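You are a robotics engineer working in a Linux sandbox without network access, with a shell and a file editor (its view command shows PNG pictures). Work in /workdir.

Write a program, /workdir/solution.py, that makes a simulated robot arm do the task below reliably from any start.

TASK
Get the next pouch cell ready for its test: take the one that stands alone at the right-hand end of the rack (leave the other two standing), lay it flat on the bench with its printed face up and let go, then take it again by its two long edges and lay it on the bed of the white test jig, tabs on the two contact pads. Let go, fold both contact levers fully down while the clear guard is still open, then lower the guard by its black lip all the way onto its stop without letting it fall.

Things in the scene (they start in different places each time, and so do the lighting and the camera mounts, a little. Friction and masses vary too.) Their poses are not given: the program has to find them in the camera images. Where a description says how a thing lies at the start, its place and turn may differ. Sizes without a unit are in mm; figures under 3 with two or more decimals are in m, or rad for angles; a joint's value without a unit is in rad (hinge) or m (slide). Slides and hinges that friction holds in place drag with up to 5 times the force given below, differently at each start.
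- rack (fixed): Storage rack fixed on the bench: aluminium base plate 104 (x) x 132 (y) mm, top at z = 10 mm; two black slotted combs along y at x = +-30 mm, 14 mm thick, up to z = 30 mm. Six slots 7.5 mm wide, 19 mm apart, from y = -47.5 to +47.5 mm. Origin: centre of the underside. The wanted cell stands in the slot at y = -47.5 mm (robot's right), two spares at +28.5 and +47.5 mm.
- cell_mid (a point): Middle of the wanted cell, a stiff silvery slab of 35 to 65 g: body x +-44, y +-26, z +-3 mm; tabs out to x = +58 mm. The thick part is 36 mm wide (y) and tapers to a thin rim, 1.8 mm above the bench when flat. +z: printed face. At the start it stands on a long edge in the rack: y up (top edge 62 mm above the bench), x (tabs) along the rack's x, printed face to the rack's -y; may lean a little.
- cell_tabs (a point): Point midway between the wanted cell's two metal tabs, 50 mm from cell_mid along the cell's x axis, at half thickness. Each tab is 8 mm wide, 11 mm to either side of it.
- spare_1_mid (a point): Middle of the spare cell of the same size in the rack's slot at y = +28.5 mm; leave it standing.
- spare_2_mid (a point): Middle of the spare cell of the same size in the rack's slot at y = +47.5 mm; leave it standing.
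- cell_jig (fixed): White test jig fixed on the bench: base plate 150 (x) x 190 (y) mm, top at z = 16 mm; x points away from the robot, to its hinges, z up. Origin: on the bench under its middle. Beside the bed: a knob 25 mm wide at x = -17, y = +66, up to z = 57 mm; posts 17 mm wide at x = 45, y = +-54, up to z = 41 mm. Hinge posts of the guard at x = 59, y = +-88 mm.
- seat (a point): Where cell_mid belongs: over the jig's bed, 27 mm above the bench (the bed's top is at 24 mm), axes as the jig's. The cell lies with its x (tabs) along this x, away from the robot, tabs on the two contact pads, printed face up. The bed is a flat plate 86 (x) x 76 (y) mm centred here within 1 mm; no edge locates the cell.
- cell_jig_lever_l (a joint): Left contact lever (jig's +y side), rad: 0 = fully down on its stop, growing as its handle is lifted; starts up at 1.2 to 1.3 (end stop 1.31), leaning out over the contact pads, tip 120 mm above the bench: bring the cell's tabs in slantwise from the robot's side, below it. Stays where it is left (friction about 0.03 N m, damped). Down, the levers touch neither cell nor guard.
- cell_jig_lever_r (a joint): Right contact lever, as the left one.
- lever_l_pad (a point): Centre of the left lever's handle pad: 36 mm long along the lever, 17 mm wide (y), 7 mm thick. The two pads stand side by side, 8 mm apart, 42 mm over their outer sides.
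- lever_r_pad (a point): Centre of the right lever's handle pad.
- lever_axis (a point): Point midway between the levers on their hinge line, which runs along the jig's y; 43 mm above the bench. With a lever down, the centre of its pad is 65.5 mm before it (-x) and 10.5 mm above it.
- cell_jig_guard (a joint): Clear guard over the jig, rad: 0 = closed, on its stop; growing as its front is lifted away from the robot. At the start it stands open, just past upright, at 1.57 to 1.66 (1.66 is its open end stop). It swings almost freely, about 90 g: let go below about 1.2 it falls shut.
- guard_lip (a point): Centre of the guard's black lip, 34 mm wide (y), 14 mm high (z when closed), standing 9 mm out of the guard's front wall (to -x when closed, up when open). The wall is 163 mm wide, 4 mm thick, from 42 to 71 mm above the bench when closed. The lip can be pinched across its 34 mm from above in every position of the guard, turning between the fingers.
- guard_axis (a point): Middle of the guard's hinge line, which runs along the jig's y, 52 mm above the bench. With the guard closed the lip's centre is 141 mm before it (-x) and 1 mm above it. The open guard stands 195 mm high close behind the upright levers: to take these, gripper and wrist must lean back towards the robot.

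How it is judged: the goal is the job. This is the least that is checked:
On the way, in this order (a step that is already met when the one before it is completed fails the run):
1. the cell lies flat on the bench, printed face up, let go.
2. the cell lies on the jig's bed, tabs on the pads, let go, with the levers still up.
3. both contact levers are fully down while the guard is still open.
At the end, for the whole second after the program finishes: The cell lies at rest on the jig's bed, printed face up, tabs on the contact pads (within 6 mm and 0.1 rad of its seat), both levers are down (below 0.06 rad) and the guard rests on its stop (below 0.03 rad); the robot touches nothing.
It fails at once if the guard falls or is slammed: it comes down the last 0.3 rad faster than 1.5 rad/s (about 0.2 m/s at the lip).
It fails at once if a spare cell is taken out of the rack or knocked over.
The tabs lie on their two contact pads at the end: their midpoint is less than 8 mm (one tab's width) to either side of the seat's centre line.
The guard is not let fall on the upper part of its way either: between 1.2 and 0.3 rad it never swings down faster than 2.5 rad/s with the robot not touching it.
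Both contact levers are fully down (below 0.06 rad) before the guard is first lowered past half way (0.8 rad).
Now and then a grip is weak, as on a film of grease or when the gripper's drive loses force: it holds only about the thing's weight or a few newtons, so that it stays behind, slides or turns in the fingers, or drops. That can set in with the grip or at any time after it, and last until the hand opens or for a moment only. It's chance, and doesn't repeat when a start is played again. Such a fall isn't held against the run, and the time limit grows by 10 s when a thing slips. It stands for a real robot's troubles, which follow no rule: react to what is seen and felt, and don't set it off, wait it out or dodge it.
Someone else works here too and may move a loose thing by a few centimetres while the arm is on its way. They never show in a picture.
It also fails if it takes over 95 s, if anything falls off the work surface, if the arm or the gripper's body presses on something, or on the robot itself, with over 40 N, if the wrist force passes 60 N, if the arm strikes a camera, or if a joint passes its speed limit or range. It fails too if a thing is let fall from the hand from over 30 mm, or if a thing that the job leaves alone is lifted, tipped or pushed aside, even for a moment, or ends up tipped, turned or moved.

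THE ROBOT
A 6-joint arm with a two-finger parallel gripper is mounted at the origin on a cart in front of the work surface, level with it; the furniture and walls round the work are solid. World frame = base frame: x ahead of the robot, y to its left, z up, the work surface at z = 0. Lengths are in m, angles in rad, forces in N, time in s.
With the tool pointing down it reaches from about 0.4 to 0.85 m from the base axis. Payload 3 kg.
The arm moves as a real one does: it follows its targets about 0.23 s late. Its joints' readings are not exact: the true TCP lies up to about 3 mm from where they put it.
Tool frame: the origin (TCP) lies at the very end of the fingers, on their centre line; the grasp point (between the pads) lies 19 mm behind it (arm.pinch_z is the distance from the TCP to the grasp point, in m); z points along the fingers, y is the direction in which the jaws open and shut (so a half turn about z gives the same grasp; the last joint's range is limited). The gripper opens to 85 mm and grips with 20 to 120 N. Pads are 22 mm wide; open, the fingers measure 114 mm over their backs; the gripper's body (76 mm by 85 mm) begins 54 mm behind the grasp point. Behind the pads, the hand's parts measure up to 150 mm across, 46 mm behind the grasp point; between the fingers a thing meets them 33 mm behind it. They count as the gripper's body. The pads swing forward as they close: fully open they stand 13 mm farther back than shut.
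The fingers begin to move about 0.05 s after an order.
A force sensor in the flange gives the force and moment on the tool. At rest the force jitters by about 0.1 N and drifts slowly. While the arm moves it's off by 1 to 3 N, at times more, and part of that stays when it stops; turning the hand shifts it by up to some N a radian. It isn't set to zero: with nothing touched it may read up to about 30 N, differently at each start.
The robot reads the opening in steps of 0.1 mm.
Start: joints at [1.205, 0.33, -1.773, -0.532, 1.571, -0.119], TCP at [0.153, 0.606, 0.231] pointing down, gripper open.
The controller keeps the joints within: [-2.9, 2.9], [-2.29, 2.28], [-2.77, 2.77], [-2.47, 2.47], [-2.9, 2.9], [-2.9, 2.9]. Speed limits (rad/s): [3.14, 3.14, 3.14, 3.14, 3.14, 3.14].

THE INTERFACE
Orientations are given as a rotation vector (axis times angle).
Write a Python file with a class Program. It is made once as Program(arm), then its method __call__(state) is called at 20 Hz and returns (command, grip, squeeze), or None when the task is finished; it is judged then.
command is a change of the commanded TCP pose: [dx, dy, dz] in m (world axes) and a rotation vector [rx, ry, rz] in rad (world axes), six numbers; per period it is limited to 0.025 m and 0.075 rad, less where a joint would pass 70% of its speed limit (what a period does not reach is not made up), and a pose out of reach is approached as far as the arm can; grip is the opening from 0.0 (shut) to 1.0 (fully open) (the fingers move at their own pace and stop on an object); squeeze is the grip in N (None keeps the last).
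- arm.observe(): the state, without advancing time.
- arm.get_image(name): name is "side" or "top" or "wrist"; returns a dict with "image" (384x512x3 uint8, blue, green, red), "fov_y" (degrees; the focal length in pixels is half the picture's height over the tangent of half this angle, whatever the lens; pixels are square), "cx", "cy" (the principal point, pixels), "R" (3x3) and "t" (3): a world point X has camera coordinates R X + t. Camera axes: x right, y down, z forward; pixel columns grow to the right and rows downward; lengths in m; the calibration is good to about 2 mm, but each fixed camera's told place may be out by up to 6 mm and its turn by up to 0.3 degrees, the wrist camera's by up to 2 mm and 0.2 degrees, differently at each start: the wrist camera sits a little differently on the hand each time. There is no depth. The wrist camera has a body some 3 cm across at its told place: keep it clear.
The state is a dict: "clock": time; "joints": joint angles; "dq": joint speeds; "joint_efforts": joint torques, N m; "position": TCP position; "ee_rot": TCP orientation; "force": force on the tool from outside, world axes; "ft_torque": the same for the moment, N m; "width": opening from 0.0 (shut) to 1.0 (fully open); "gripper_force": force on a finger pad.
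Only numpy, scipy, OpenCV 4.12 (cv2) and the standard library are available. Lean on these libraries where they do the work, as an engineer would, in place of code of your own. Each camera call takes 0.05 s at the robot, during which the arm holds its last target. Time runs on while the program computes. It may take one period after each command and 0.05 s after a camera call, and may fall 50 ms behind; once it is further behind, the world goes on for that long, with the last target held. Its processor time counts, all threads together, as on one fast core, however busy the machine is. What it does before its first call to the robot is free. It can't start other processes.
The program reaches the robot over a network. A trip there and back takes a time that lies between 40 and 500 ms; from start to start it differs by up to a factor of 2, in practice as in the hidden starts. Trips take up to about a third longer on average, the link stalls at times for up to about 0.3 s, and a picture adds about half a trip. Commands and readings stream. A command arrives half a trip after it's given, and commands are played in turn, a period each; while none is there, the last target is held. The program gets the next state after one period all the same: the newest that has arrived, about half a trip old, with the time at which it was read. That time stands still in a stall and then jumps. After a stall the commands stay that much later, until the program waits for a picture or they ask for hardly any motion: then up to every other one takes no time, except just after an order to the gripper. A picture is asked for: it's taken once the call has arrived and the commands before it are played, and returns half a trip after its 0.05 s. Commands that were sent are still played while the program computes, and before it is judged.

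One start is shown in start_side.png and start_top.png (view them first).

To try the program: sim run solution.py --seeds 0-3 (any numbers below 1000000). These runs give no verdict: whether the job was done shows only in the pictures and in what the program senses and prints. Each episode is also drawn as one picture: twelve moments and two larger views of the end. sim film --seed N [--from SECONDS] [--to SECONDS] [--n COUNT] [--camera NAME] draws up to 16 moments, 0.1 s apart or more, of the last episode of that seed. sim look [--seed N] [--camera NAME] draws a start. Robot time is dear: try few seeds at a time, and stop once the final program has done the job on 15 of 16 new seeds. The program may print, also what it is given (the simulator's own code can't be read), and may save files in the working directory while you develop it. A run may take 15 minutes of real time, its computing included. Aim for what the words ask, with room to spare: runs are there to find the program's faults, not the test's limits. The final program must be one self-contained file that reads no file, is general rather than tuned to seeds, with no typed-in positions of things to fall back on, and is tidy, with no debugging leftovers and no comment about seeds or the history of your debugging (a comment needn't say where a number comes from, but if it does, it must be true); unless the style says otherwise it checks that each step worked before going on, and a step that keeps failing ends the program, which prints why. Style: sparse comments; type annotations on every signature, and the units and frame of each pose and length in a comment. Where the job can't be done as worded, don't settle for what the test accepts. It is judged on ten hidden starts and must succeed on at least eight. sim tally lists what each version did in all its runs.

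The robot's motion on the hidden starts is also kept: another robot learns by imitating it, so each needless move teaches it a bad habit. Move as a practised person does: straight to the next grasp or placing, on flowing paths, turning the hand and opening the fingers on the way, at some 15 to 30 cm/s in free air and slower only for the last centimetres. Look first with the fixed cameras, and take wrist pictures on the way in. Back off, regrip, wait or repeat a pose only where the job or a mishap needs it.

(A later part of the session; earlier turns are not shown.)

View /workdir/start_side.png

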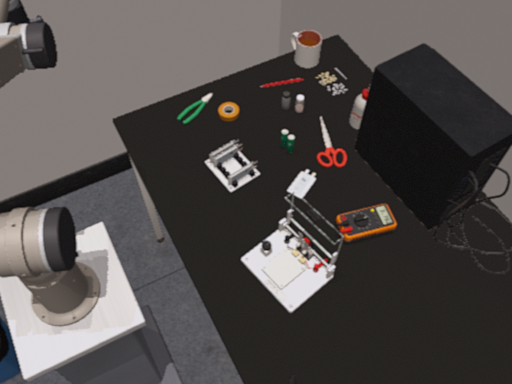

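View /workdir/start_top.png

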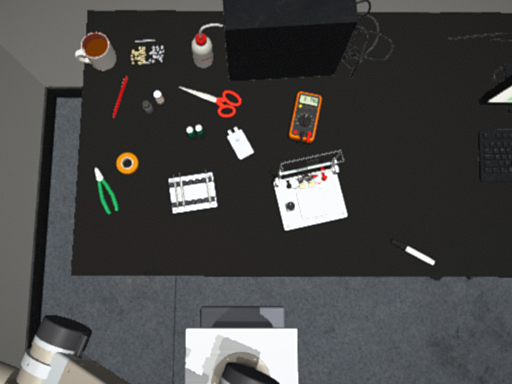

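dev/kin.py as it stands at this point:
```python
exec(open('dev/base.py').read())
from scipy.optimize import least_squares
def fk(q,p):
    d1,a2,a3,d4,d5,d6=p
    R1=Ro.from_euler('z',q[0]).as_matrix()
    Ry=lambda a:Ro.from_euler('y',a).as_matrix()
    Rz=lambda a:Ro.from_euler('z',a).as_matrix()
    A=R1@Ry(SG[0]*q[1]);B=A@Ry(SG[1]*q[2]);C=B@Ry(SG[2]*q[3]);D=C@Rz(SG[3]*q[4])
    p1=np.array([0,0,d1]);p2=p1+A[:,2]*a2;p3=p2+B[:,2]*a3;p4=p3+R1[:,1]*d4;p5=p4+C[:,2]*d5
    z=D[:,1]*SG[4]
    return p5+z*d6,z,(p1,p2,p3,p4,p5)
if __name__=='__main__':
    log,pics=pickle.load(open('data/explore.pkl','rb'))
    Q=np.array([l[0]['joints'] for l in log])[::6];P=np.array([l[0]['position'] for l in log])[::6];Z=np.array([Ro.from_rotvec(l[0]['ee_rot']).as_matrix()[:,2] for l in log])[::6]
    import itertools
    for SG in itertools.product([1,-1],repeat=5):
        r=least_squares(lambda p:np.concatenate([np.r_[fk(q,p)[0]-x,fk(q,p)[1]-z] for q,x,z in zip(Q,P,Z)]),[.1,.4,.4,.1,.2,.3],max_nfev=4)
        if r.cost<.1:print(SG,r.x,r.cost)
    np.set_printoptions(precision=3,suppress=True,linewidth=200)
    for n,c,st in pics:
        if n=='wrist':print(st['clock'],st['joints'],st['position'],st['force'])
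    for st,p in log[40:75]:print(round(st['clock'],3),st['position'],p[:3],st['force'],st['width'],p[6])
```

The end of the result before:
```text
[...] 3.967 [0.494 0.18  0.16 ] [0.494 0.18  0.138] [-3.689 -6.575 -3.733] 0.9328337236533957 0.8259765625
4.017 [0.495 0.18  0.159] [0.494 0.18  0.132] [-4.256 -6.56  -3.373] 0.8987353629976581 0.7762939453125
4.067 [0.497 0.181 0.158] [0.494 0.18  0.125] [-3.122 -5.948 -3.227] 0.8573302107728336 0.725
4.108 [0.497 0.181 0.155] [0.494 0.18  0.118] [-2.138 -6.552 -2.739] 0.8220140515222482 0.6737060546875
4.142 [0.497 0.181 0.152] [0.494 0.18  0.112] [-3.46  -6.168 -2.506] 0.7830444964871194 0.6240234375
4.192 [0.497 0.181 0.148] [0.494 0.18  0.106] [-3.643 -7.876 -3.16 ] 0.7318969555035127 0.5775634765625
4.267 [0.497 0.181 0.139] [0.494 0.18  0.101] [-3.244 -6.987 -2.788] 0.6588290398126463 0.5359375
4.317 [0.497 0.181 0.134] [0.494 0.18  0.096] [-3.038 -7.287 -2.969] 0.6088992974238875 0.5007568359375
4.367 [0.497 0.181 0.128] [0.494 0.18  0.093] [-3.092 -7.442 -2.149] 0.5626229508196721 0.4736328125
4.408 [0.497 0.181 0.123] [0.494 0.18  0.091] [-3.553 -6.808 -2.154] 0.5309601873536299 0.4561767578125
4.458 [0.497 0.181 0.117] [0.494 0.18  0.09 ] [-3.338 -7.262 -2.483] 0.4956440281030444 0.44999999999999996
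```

```bash
cd /workdir; cat > dev/ik.py <<'E'
exec(open('dev/base.py').read())
np.set_printoptions(precision=3,suppress=True,linewidth=200)
d1,a2,a3,d4,d5,d6=0.27552,0.3619,0.31484,0.07419,0.23202,0.2269
def ik(p):
    R=rot(p).as_matrix();z=R[:,2];w=np.array(p[:3])-d6*z
    q1=np.arctan2(w[1],w[0])-np.arcsin(d4/np.hypot(*w[:2]))
    n=np.array([-np.sin(q1),np.cos(q1),0]);r=np.array([np.cos(q1),np.sin(q1),0])
    a=np.cross(z,n);a/=np.linalg.norm(a)
    p4=w-d5*a;u,v=p4@r,p4[2]-d1
    q3=-np.arccos((u*u+v*v-a2*a2-a3*a3)/(2*a2*a3))
    q2=np.arctan2(u,v)-np.arctan2(a3*np.sin(-q3),a2+a3*np.cos(q3))
    q4=np.arctan2(a@r,a[2])-q2+q3
    return np.array([q1,q2,q3,q4,np.arccos(-z@n),u,p4[2]])
if __name__=='__main__':
  print(ik([.49,-.199,.129,.03,.65,0]))
  for x in (.45,.5,.55,.6):
    for lean in (0,.2,.3,.4): print('bench',x,lean,ik([x,0,0.003,0,lean,0]))
  for x in (.42,.46,.5):
    for lean in (.2,.3,.4,.5): print('jig',x,lean,ik([x,-.17,0.03,0,lean,0]),ik([x+.04,-.17,0.11,0,lean+.2,0]))
  for x in (.38,.42,.46): print('rack',x,ik([x,.17,.04,-.3,0,0]))
  for yaw in (-.4,0,.4): print('lay',ik([.53,0,.03,yaw,0,.9]))
E
python3 dev/ik.py; python3 - <<'E'
exec(open('/workdir/dev/base.py').read())
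import glob
for f in sorted(glob.glob('/workdir/data/start*')):
    c=pickle.load(open(f,'rb'))['top'];print(coarse(c,(.104,.132),.01).round(3),coarse(c,(.15,.19),.016).round(3))
log,pics=pickle.load(open('/workdir/data/explore.pkl','rb'))
w=[c['image'] for n,c,s in pics if n=='wrist']
up=lambda i:cv2.resize(((i/255.)**.7*255).astype('u1'),None,fx=2,fy=2,interpolation=cv2.INTER_CUBIC)
cv2.imwrite('/workdir/pics/a.png',np.vstack([np.hstack([up(w[2]),up(w[4])]),np.hstack([up(w[6]),up(w[7])])]))
E
```

View /workdir/pics/a.png

```text
[-0.706  0.908 -2.514 -2.364  1.989  0.198  0.196]
bench 0.45 0 [-0.166  0.739 -2.504 -1.672  1.571  0.212  0.23 ]
bench 0.45 0.2 [-0.184  1.028 -2.572 -2.226  1.607  0.171  0.18 ]
bench 0.45 0.3 [-0.195  1.194 -2.567 -2.485  1.628  0.154  0.152]
bench 0.45 0.4 [-0.207  1.351 -2.537 -2.709  1.651  0.14   0.123]
bench 0.5 0 [-0.149  0.734 -2.344 -1.508  1.571  0.262  0.23 ]
bench 0.5 0.2 [-0.164  0.95  -2.426 -2.002  1.603  0.221  0.18 ]
bench 0.5 0.3 [-0.172  1.083 -2.433 -2.241  1.621  0.205  0.152]
bench 0.5 0.4 [-0.181  1.219 -2.416 -2.458  1.641  0.191  0.123]
bench 0.55 0 [-0.135  0.759 -2.178 -1.366  1.571  0.313  0.23 ]
bench 0.55 0.2 [-0.147  0.922 -2.272 -1.821  1.6    0.272  0.18 ]
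bench 0.55 0.3 [-0.154  1.03  -2.287 -2.043  1.616  0.255  0.152]
bench 0.55 0.4 [-0.161  1.145 -2.28  -2.25   1.633  0.242  0.123]
bench 0.6 0 [-0.124  0.801 -2.006 -1.236  1.571  0.363  0.23 ]
bench 0.6 0.2 [-0.134  0.927 -2.11  -1.664  1.597  0.322  0.18 ]
bench 0.6 0.3 [-0.14   1.014 -2.132 -1.872  1.612  0.306  0.152]
bench 0.6 0.4 [-0.146  1.113 -2.132 -2.07   1.627  0.292  0.122]
jig 0.42 0.2 [-0.607  0.851 -2.601 -2.046  1.684  0.176  0.214] [-0.612  0.692 -2.604 -2.058  1.796  0.183  0.243]
jig 0.42 0.3 [-0.639  1.004 -2.619 -2.295  1.748  0.159  0.191] [-0.642  0.851 -2.619 -2.312  1.862  0.171  0.216]
jig 0.42 0.4 [-0.674  1.162 -2.616 -2.526  1.816  0.145  0.166] [-0.674  1.015 -2.611 -2.546  1.931  0.161  0.188]
jig 0.42 0.5 [-0.711  1.312 -2.592 -2.726  1.889  0.132  0.14 ] [-0.706  1.169 -2.579 -2.747  2.002  0.154  0.158]
jig 0.46 0.2 [-0.555  0.814 -2.486 -1.9    1.676  0.214  0.213] [-0.559  0.687 -2.483 -1.943  1.779  0.221  0.241]
jig 0.46 0.3 [-0.582  0.941 -2.509 -2.131  1.734  0.197  0.189] [-0.585  0.818 -2.5   -2.175  1.839  0.209  0.213]
jig 0.46 0.4 [-0.612  1.077 -2.511 -2.351  1.796  0.183  0.163] [-0.611  0.958 -2.495 -2.393  1.901  0.2    0.184]
jig 0.46 0.5 [-0.642  1.214 -2.493 -2.548  1.862  0.171  0.136] [-0.638  1.096 -2.466 -2.586  1.965  0.193  0.154]
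jig 0.5 0.2 [-0.511  0.804 -2.367 -1.775  1.668  0.251  0.212] [-0.514  0.699 -2.359 -1.84   1.764  0.259  0.239]
jig 0.5 0.3 [-0.534  0.909 -2.394 -1.992  1.722  0.235  0.187] [-0.536  0.81  -2.378 -2.056  1.818  0.248  0.21 ]
jig 0.5 0.4 [-0.559  1.027 -2.401 -2.202  1.779  0.221  0.161] [-0.559  0.932 -2.375 -2.262  1.875  0.239  0.181]
jig 0.5 0.5 [-0.585  1.15  -2.388 -2.394  1.839  0.209  0.133] [-0.581  1.055 -2.35  -2.448  1.932  0.233  0.15 ]
rack 0.38 [ 0.241  0.564 -2.628 -1.621  1.571  0.178  0.267]
rack 0.42 [ 0.22   0.566 -2.509 -1.504  1.571  0.215  0.267]
rack 0.46 [ 0.202  0.585 -2.388 -1.402  1.571  0.253  0.267]
lay [ 0.147  0.706 -1.796 -0.351  0.838  0.423  0.298]
lay [ 0.19   0.786 -2.124 -1.105  0.693  0.328  0.225]
lay [ 0.189  1.166 -2.212 -2.065  0.698  0.259  0.112]
[ 0.813  0.498  0.227 -0.09 ] [ 0.752  0.531 -0.199  0.03 ]
[ 0.807  0.45   0.248 -0.21 ] [ 0.674  0.564 -0.277  0.06 ]
[ 0.762  0.468  0.245 -0.45 ] [ 0.674  0.471 -0.307  0.03 ]
[ 0.758  0.54   0.236 -0.33 ] [ 0.653  0.468 -0.202  0.12 ]
[ 0.817  0.453  0.227 -0.09 ] [ 0.771  0.549 -0.274  0.18 ]
[ 0.827  0.513  0.239 -0.39 ] [ 0.762  0.48  -0.187 -0.03 ]
[ 0.812  0.399  0.287 -0.12 ] [ 0.767  0.486 -0.277  0.12 ]
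[ 0.827  0.429  0.236 -0.54 ] [ 0.734  0.576 -0.223  0.33 ]
```

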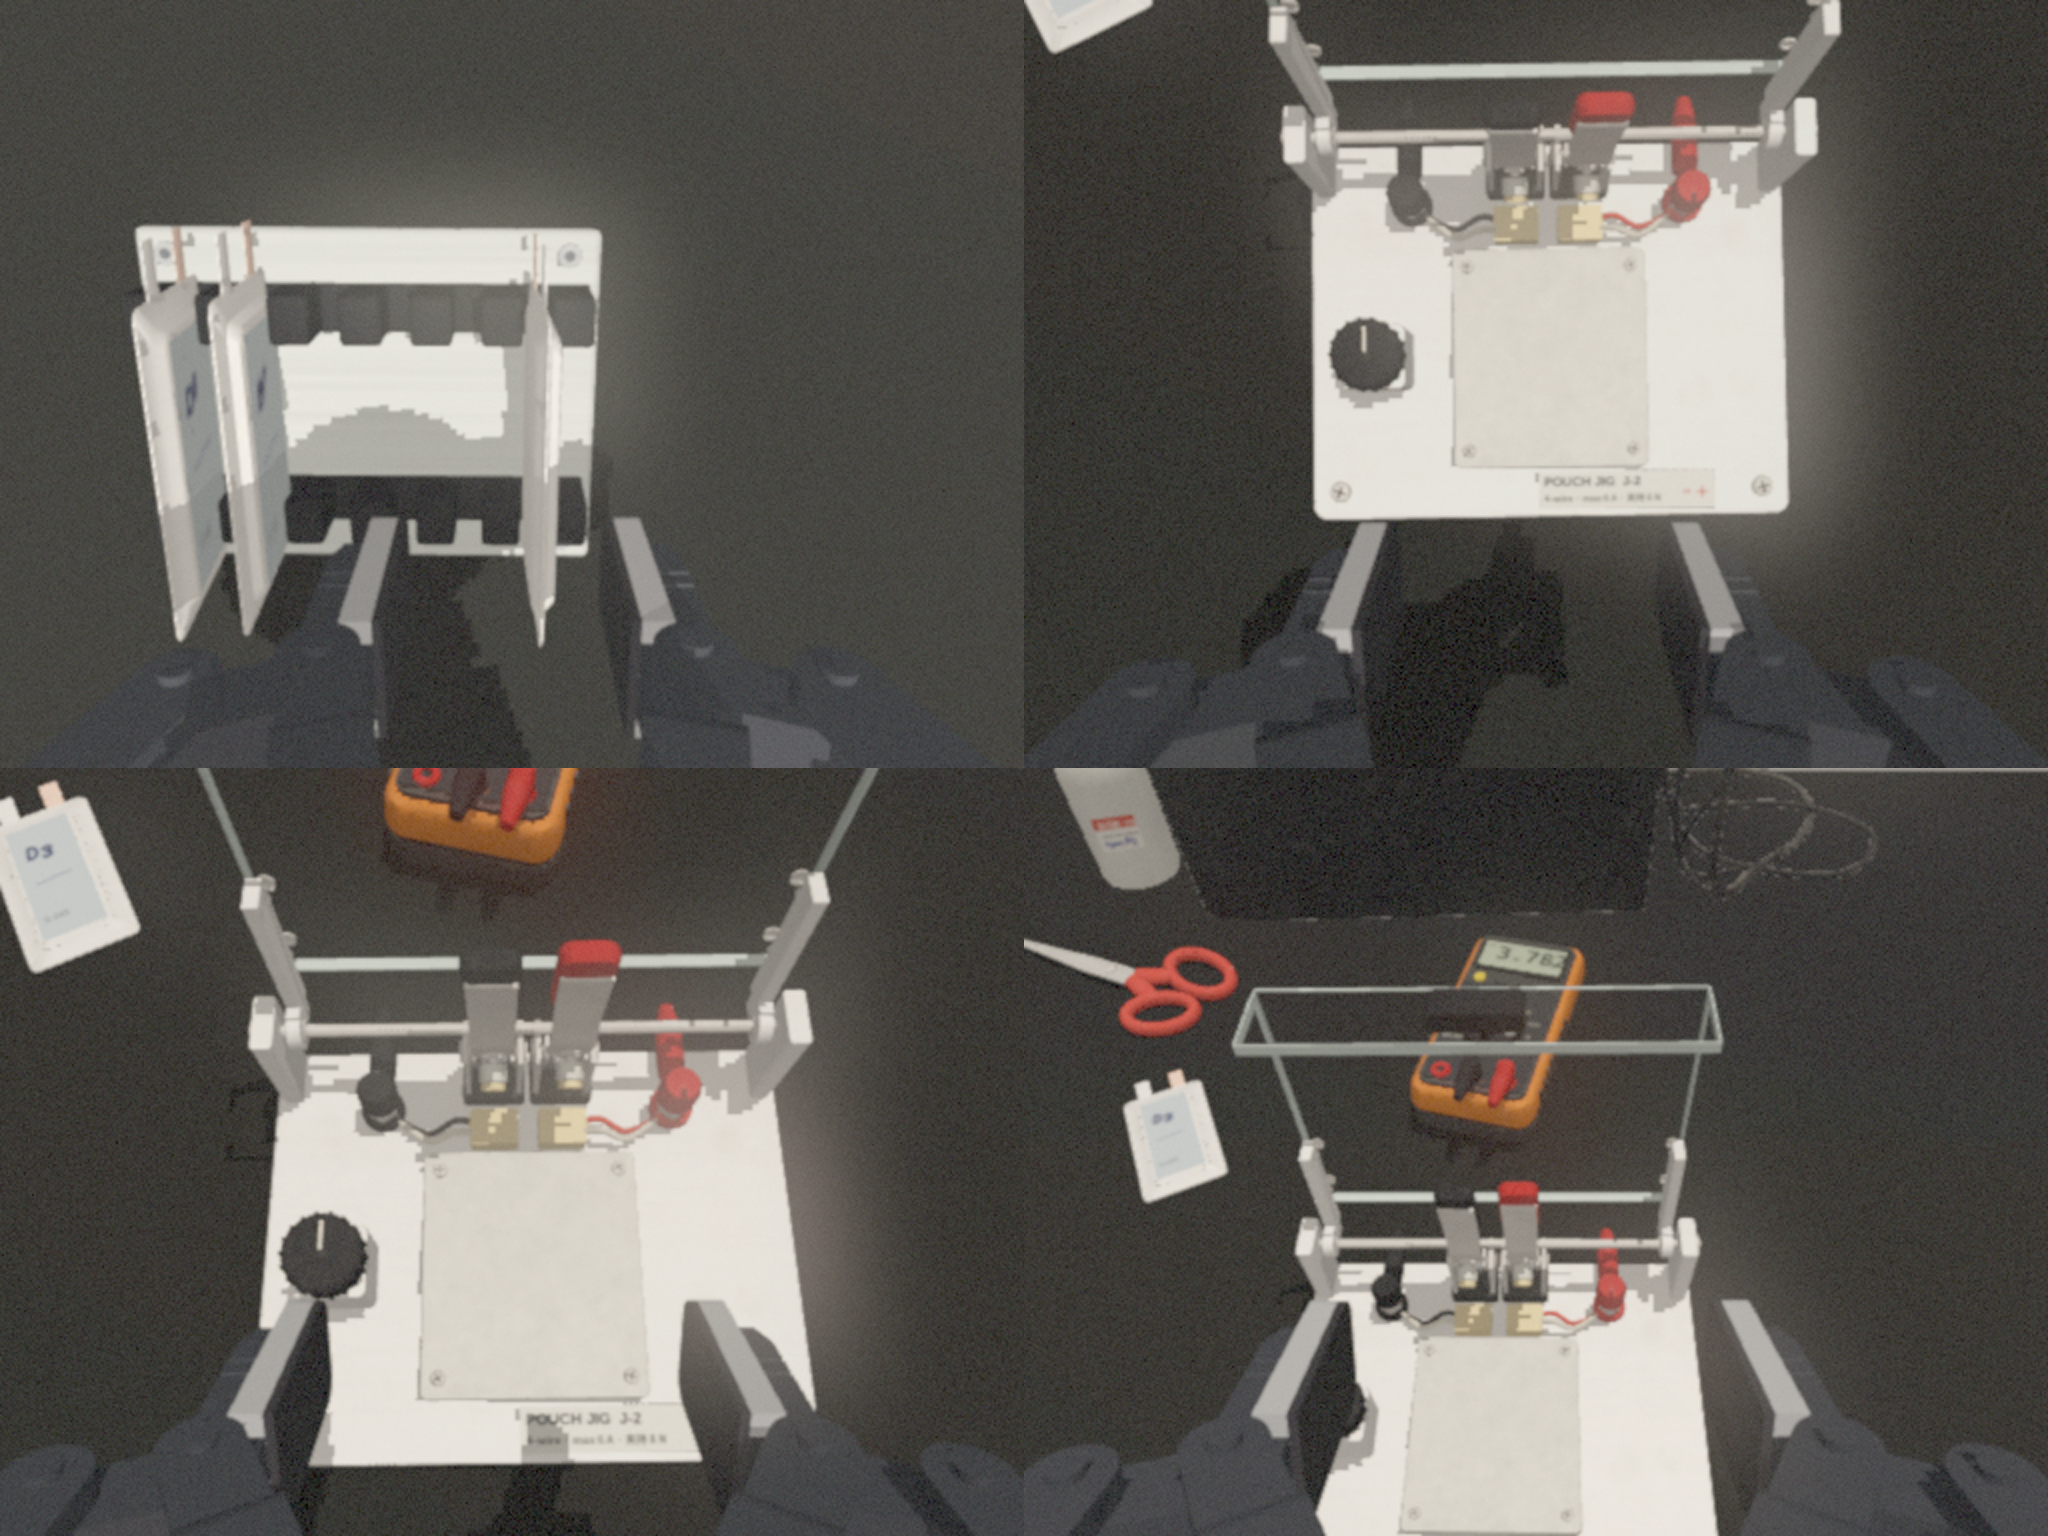

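```bash
cd /workdir; cat > dev/meas.py <<'E'
exec(open('dev/base.py').read())
from scipy.optimize import least_squares
from scipy.ndimage import map_coordinates
np.set_printoptions(precision=4,suppress=True,linewidth=200)
def W(f,P):
    P=np.array(P,float);c,s=np.cos(f[2]),np.sin(f[2])
    return np.stack([f[0]+c*P[...,0]-s*P[...,1],f[1]+s*P[...,0]+c*P[...,1],P[...,2]+(f[3] if len(f)>3 else 0)],-1)
def fit(c,f,P,N):
    g=cv2.GaussianBlur(c['image'].mean(2).astype('f4'),(0,0),.8)
    for k in (14,4):
        uv=proj(c,W(f,P));n=proj(c,W(f,P+N*.001))-uv;n/=np.linalg.norm(n,axis=1)[:,None]
        t=np.arange(-k,k+.1,.25);S=uv[:,None]+n[:,None]*t[:,None]
        I=map_coordinates(g,[S[...,1],S[...,0]],order=1);D=I[:,:-4]-I[:,4:];j=D.argmax(1);ok=D.max(1)>15
        E=uv+n*t[j+2][:,None]
        r=least_squares(lambda f:((proj(c,W(f,P))-E)*n).sum(1)[ok],f,loss='cauchy',f_scale=.5,x_scale=[1,1,10,1][:len(f)]);f=r.x
    return f,ok.mean(),np.median(abs(r.fun))
log,pics=pickle.load(open('data/explore.pkl','rb'));w=[c for n,c,s in pics if n=='wrist']
def rect(a,b,z,x1):
    P=[[-a,y,z] for y in np.linspace(-b+.008,b-.008,30)]+[[x,s*b,z] for s in(1,-1) for x in np.linspace(-a+.008,x1,25)]
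    return np.array(P),np.array([[-1,0,0]]*30+[[0,1,0]]*25+[[0,-1,0]]*25)
P,N=rect(.075,.095,.016,.035)
F={}
for i in (4,5,6,8):
    print(i,fit(w[i],[.531,-.199,.03],P,N),fit(w[i],[.531,-.199,.03,0],P,N));F[i]=fit(w[i],[.531,-.199,.03,0],P,N)[0]
print(fit(pics[0][1],[.531,-.199,.03],P,N))
f=F[4]
def tri(obs):
    r=least_squares(lambda X:np.concatenate([proj(w[i],W(F.get(i,f),X))-(np.array(uv)-.5)/2 for i,uv in obs]),[0,0,.05]);return r.x,r.fun
def plane(i,uv,z):
    return least_squares(lambda X:proj(w[i],W(F.get(i,f),np.r_[X,z]))-(np.array(uv)-.5)/2,[0,0]).x
print('bed screws',[plane(4,(u-1024,v),.024) for u,v in((1467,268),(1630,265),(1469,452),(1633,449))])
print('pads',[plane(4,(u-1024,v),.026) for u,v in((1516,226),(1580,225))])
print('red tip',tri([(4,(1605-1024,103)),(6,(589,958-768)),(7,(1519-1024,1190-768))]))
print('rod',tri([(4,(1325-1024,137)),(6,(296,1031-768)),(7,(1330-1024,1245-768))]))
out=[]
for i in (3,4,6,7,8):
    im=cv2.resize(((w[i]['image']/255.)**.7*255).astype('u1'),None,fx=2,fy=2,interpolation=cv2.INTER_CUBIC)
    def line(A,col):
        cv2.polylines(im,[((proj(w[i],W(F.get(i,f),A))*2+.5)*8).astype('i4')],False,col,1,cv2.LINE_AA,3)
    line([[.059,-.1,.052],[.059,.1,.052]],(0,255,0))
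    ax=.045
    line([[ax,-.03,.043],[ax,.03,.043]],(255,0,0))
    for a in (1.25,):
        u=np.array([-np.cos(a),0,np.sin(a)]);n=np.array([np.sin(a),0,np.cos(a)])
        for y in (-.021,.021): line([np.array([ax,y,.043])+u*p+n*q for p,q in((.0475,.007),(.0835,.007),(.0835,.014),(.0475,.014),(.0475,.007))],(255,255,0))
    a=1.6;u=np.array([-np.cos(a),0,np.sin(a)]);n=np.array([np.sin(a),0,np.cos(a)])
    line([np.array([.059,y,.052])+u*.1365+n*q for y,q in((-.0815,-.01),(.0815,-.01),(.0815,.019),(-.0815,.019),(-.0815,-.01))],(0,255,255))
    line([np.array([.059,y,.052])+u*.1455+n*q for y,q in((-.017,-.006),(.017,-.006),(.017,.008),(-.017,.008),(-.017,-.006))],(0,0,255))
    out.append(im)
cv2.imwrite('pics/a.png',np.vstack([np.hstack([out[0],out[2]]),np.hstack(out[3:5])]))
E
python3 dev/meas.py
```

View /workdir/pics/a.png

```text
4 (array([ 0.5329, -0.2072,  0.0459]), np.float64(1.0), np.float64(0.3028973697140551)) (array([ 0.5328, -0.2072,  0.046 , -0.001 ]), np.float64(1.0), np.float64(0.18389413110525854))
5 (array([ 0.5335, -0.2067,  0.046 ]), np.float64(1.0), np.float64(0.2869276423775489)) (array([ 0.5333, -0.2074,  0.046 , -0.0018]), np.float64(1.0), np.float64(0.20124809179580944))
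6 (array([ 0.5332, -0.207 ,  0.0435]), np.float64(0.825), np.float64(0.27593612870660356)) (array([ 0.5331, -0.2076,  0.045 , -0.002 ]), np.float64(0.8125), np.float64(0.21866882641723667))
8 (array([ 0.5311, -0.2068,  0.0482]), np.float64(1.0), np.float64(0.11584783062532276)) (array([ 0.5315, -0.2068,  0.0481,  0.0009]), np.float64(1.0), np.float64(0.12276155289439933))
(array([ 0.528 , -0.1974,  0.0449]), np.float64(1.0), np.float64(0.2793840581029942))
bed screws [array([0.0238, 0.0318]), array([ 0.0239, -0.0323]), array([-0.0485,  0.032 ]), array([-0.0484, -0.0321])]
pads [array([0.0396, 0.0122]), array([ 0.0396, -0.0128])]
red tip (array([ 0.0522, -0.0136,  0.1175]), array([-0.0276, -0.2035,  0.3049, -0.0581, -0.4303,  0.4026]))
rod (array([0.0694, 0.0816, 0.0453]), array([ 0.3092, -0.2915,  0.1935,  0.7628, -0.6757, -0.7502]))
```

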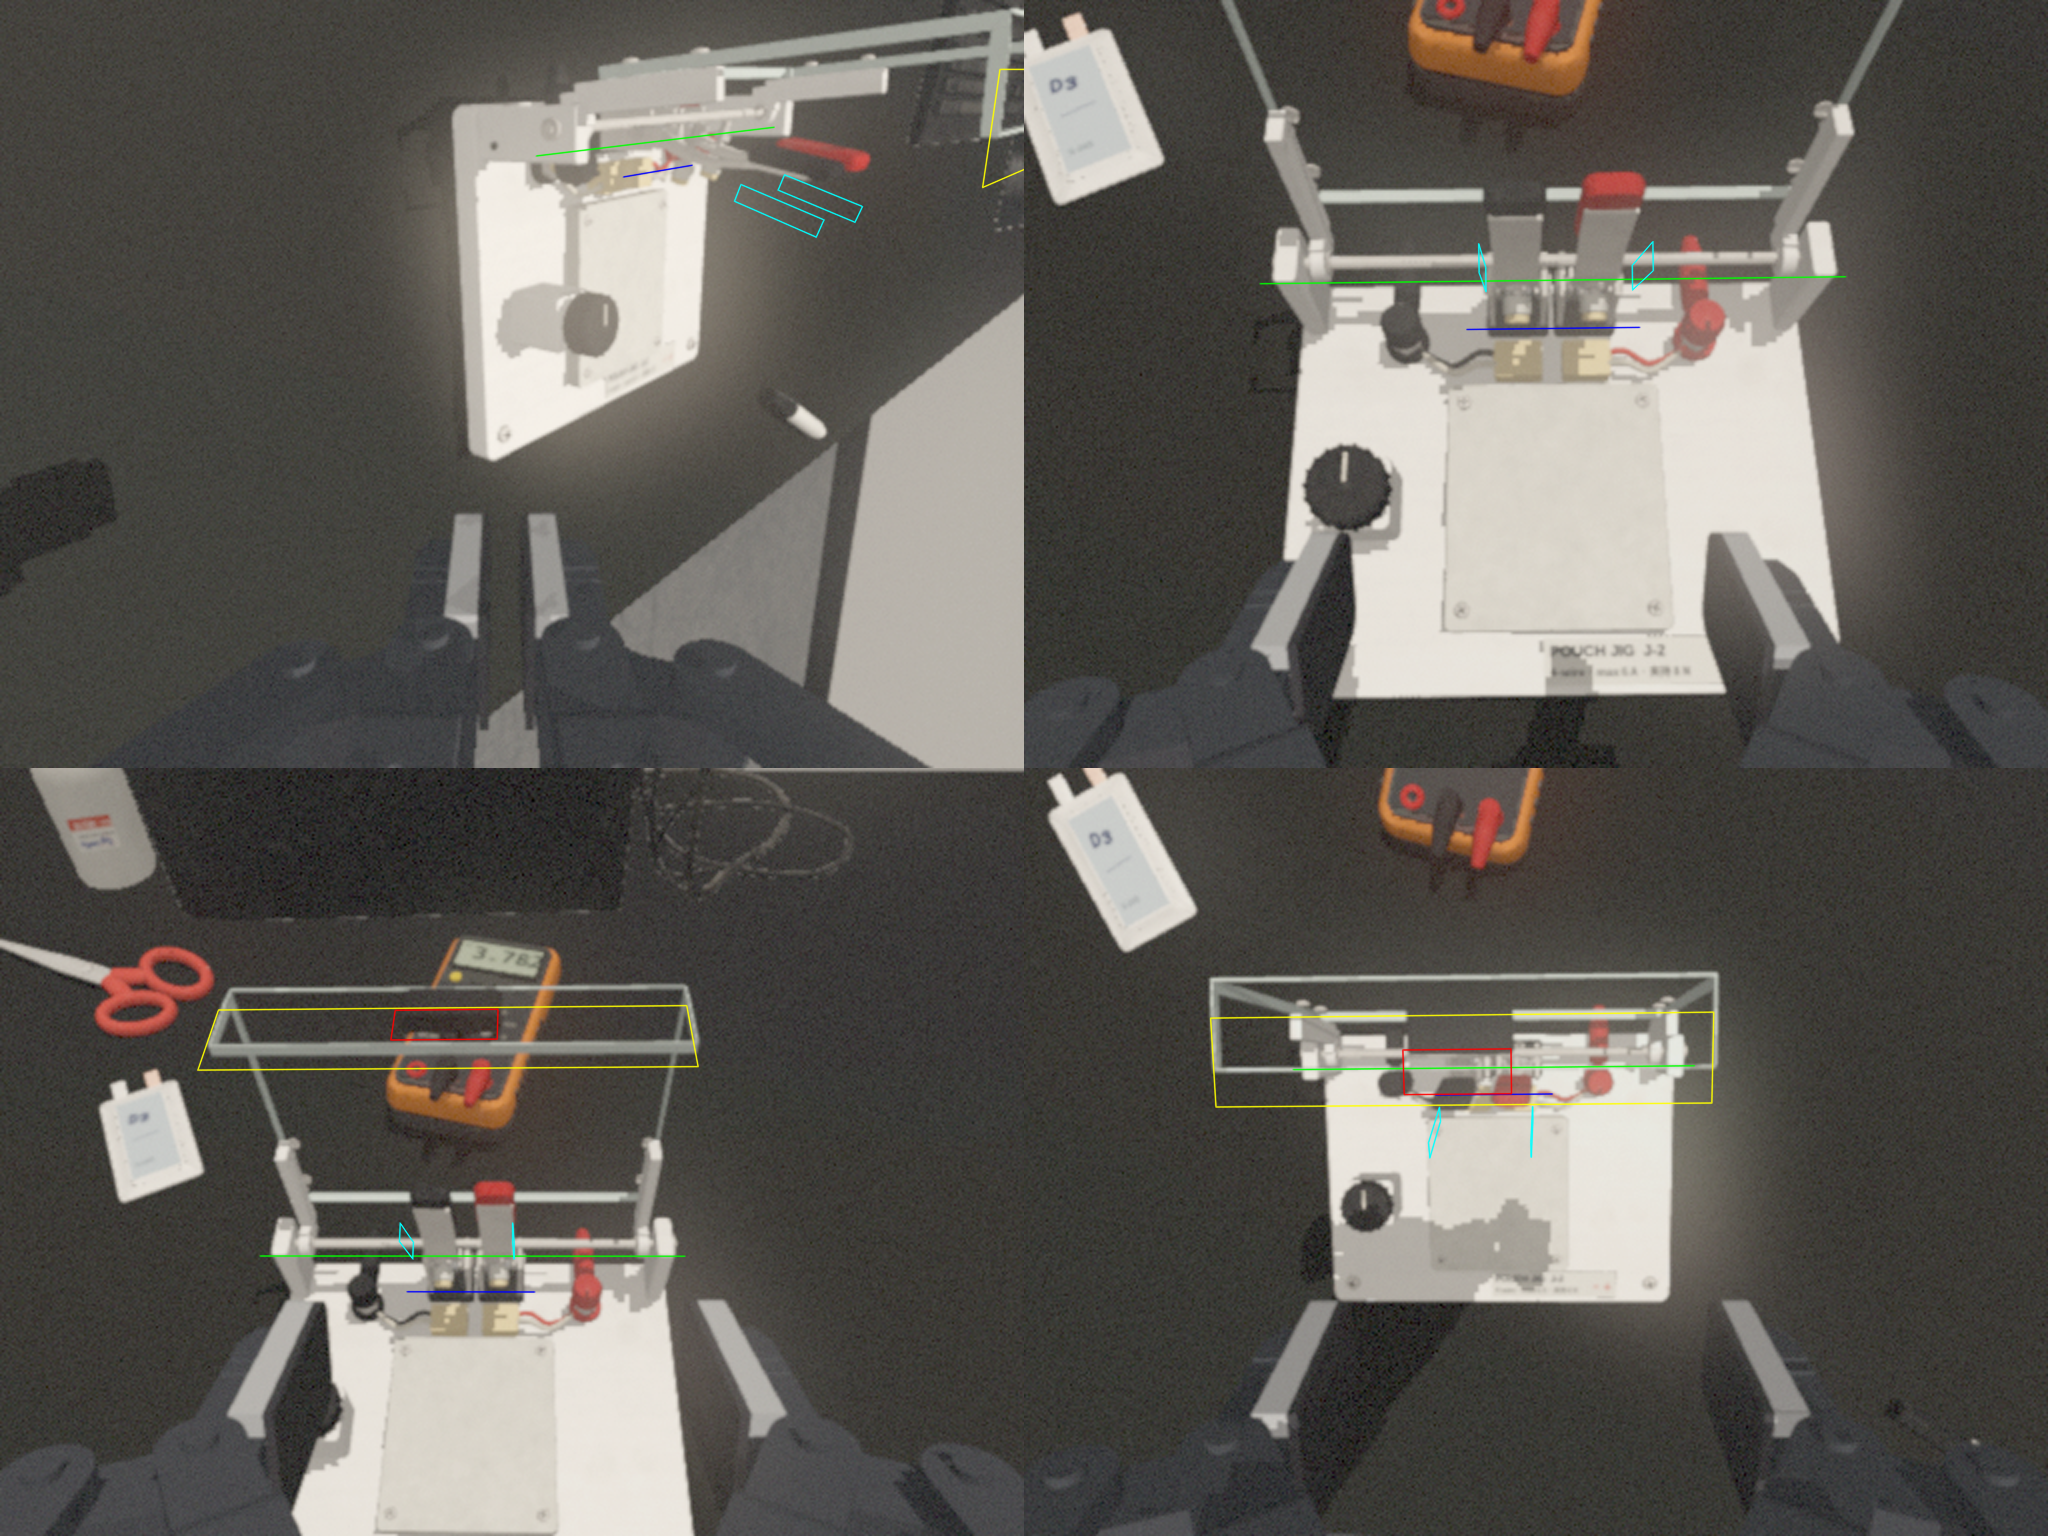

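```bash
cd /workdir; cat >> dev/meas.py <<'E'
print('knob',plane(4,(1367-1024,355),.057),'post',plane(4,(1693-1024,187),.041))
def yplane(i,uv,y):
    return least_squares(lambda X:proj(w[i],W(F.get(i,f),np.r_[X[0],y,X[1]]))-(np.array(uv)-.5)/2,[0,0.05]).x
print('bolt',yplane(3,(549,128),.093),'corner',yplane(3,(460,110),.095))
for i,uv in((4,(1450-1024,135)),(6,(1470-1024,261)),(7,(380,1244-768)),(8,(1400-1024,1053-768))): print('rod',i,plane(i,uv,.052))
print('wall',tri([(7,(231,990-768)),(8,(1213-1024,979-768))]),tri([(7,(211,1047-768)),(8,(1218-1024,1070-768))]))
print('red',tri([(3,(860,158)),(4,(1605-1024,103)),(6,(589,190)),(7,(1519-1024,1190-768)),(8,(1512-1024,1090-768))]))
# rectified side elevation at y=-.0125
c=w[3];Z,X=np.meshgrid(np.arange(.2,0,-.00025),np.arange(-.02,.12,.00025),indexing='ij');o=[]
for y in (.093,.0125,-.0125):
    uv=proj(c,W(f,np.stack([X,np.full_like(X,y),Z],-1))).astype('f4');im=cv2.remap(c['image'],uv[...,0],uv[...,1],cv2.INTER_CUBIC)
    im=((im/255.)**.6*255).astype('u1');im[::40,::4]=(0,255,0);im[::4,::40]=(0,255,0)
    ax=.058
    for a in (1.25,):
        u=np.array([-np.cos(a),np.sin(a)]);n=np.array([np.sin(a),np.cos(a)])
        A=np.array([np.array([ax,.043])+u*p+n*q for p,q in((0,0),(.0475,.007),(.0835,.007),(.0835,.014),(.0475,.014),(.0475,.007))])
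        cv2.polylines(im,[np.c_[(A[:,0]+.02)*4000,(.2-A[:,1])*4000].astype('i4')],False,(255,255,0))
    o.append(im)
cv2.imwrite('pics/a.png',np.hstack(o))
E
python3 dev/meas.py | tail -9
```

View /workdir/pics/a.png

```text
rod (array([0.0694, 0.0816, 0.0453]), array([ 0.3092, -0.2915,  0.1935,  0.7628, -0.6757, -0.7502]))
knob [-0.0122  0.065 ] post [ 0.0497 -0.0541]
bolt [0.0679 0.0526] corner [0.0745 0.0108]
rod 4 [0.0668 0.0352]
rod 6 [0.0665 0.0283]
rod 7 [0.0653 0.0433]
rod 8 [0.0665 0.0455]
wall (array([0.0945, 0.0805, 0.1856]), array([-0.2286, -0.0318,  0.2062, -0.0388])) (array([0.065 , 0.0805, 0.1869]), array([-0.1627, -0.0234,  0.1589, -0.0311]))
red (array([ 0.0502, -0.0133,  0.123 ]), array([-4.0103,  1.739 ,  0.633 , -0.4933,  1.1727, -2.695 , -1.0239, -1.3586, -0.2352,  3.229 ]))
```

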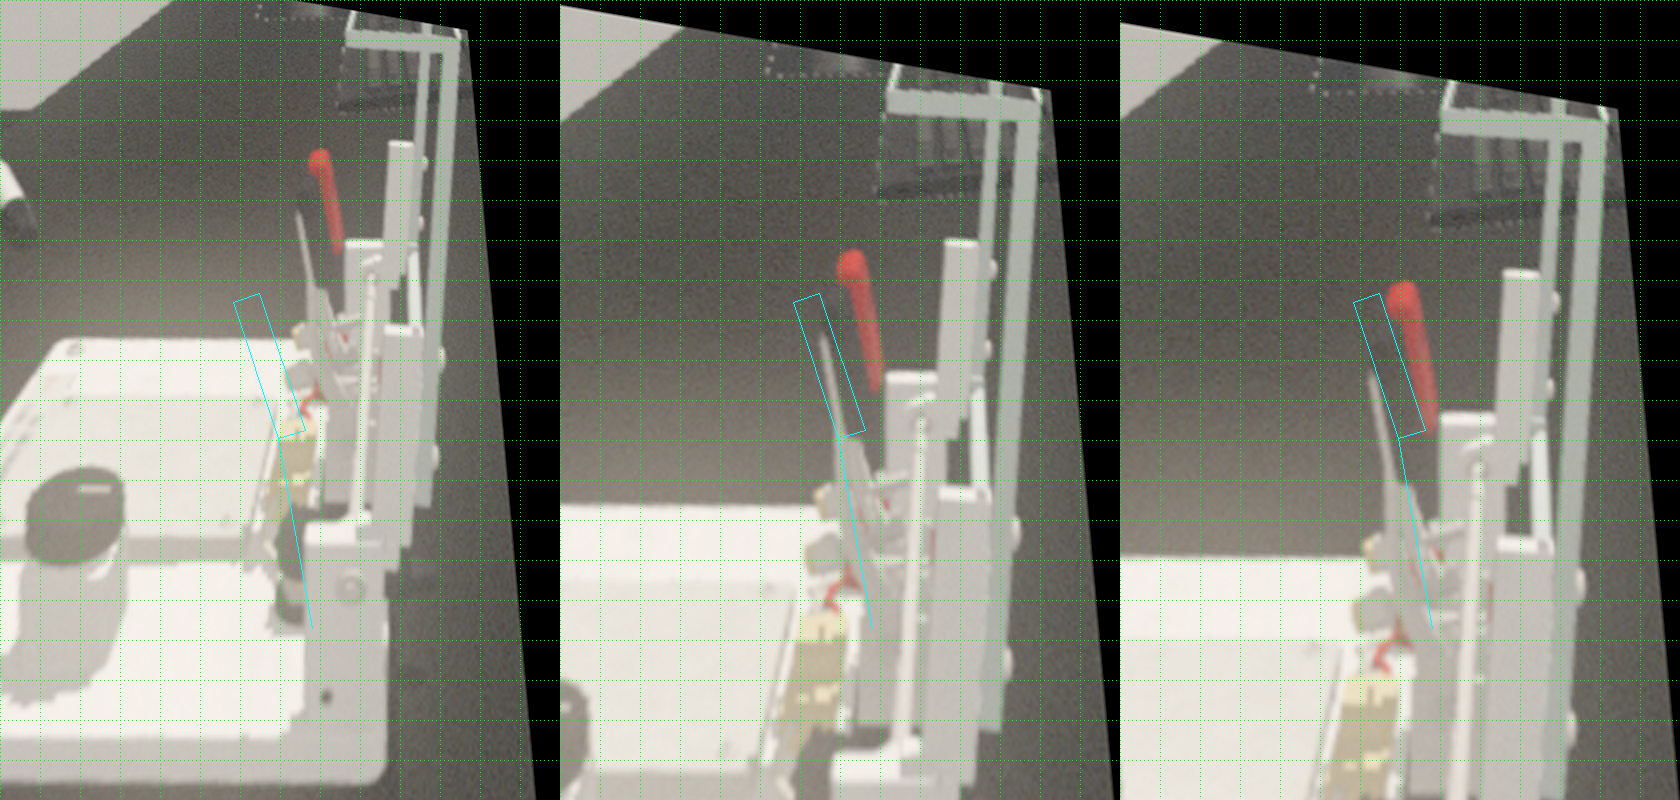

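```bash
cd /workdir; cat > dev/fing.py <<'E'
exec(open('dev/base.py').read())
import glob
o=[]
for f in sorted(glob.glob('data/start*')):
    d=pickle.load(open(f,'rb'));c=d['wrist'];st=d['st'];R=Ro.from_rotvec(st['ee_rot']).as_matrix()
    im=cv2.resize(c['image'],None,fx=4,fy=4,interpolation=cv2.INTER_CUBIC)
    for s in (1,-1):
        P=np.array([[.011,s*.0425,-.0132],[-.011,s*.0425,-.0132],[-.011,s*.0425,-.0507],[.011,s*.0425,-.0507],[.011,s*.0425,-.0132],[.011,s*.05,-.0132],[.011,s*.05,-.0507]])
        cv2.polylines(im,[((proj(c,P@R.T+st['position'])*4+1.5)*8).astype('i4')],False,(0,255,0),1,cv2.LINE_AA,3)
    o.append(np.hstack([im[1040:1500,240:640],im[1040:1500,1400:1800]]))
cv2.imwrite('pics/a.png',np.vstack([np.hstack(o[i:i+2]) for i in range(0,8,2)]))
E
python3 dev/fing.py
```

View /workdir/pics/a.png

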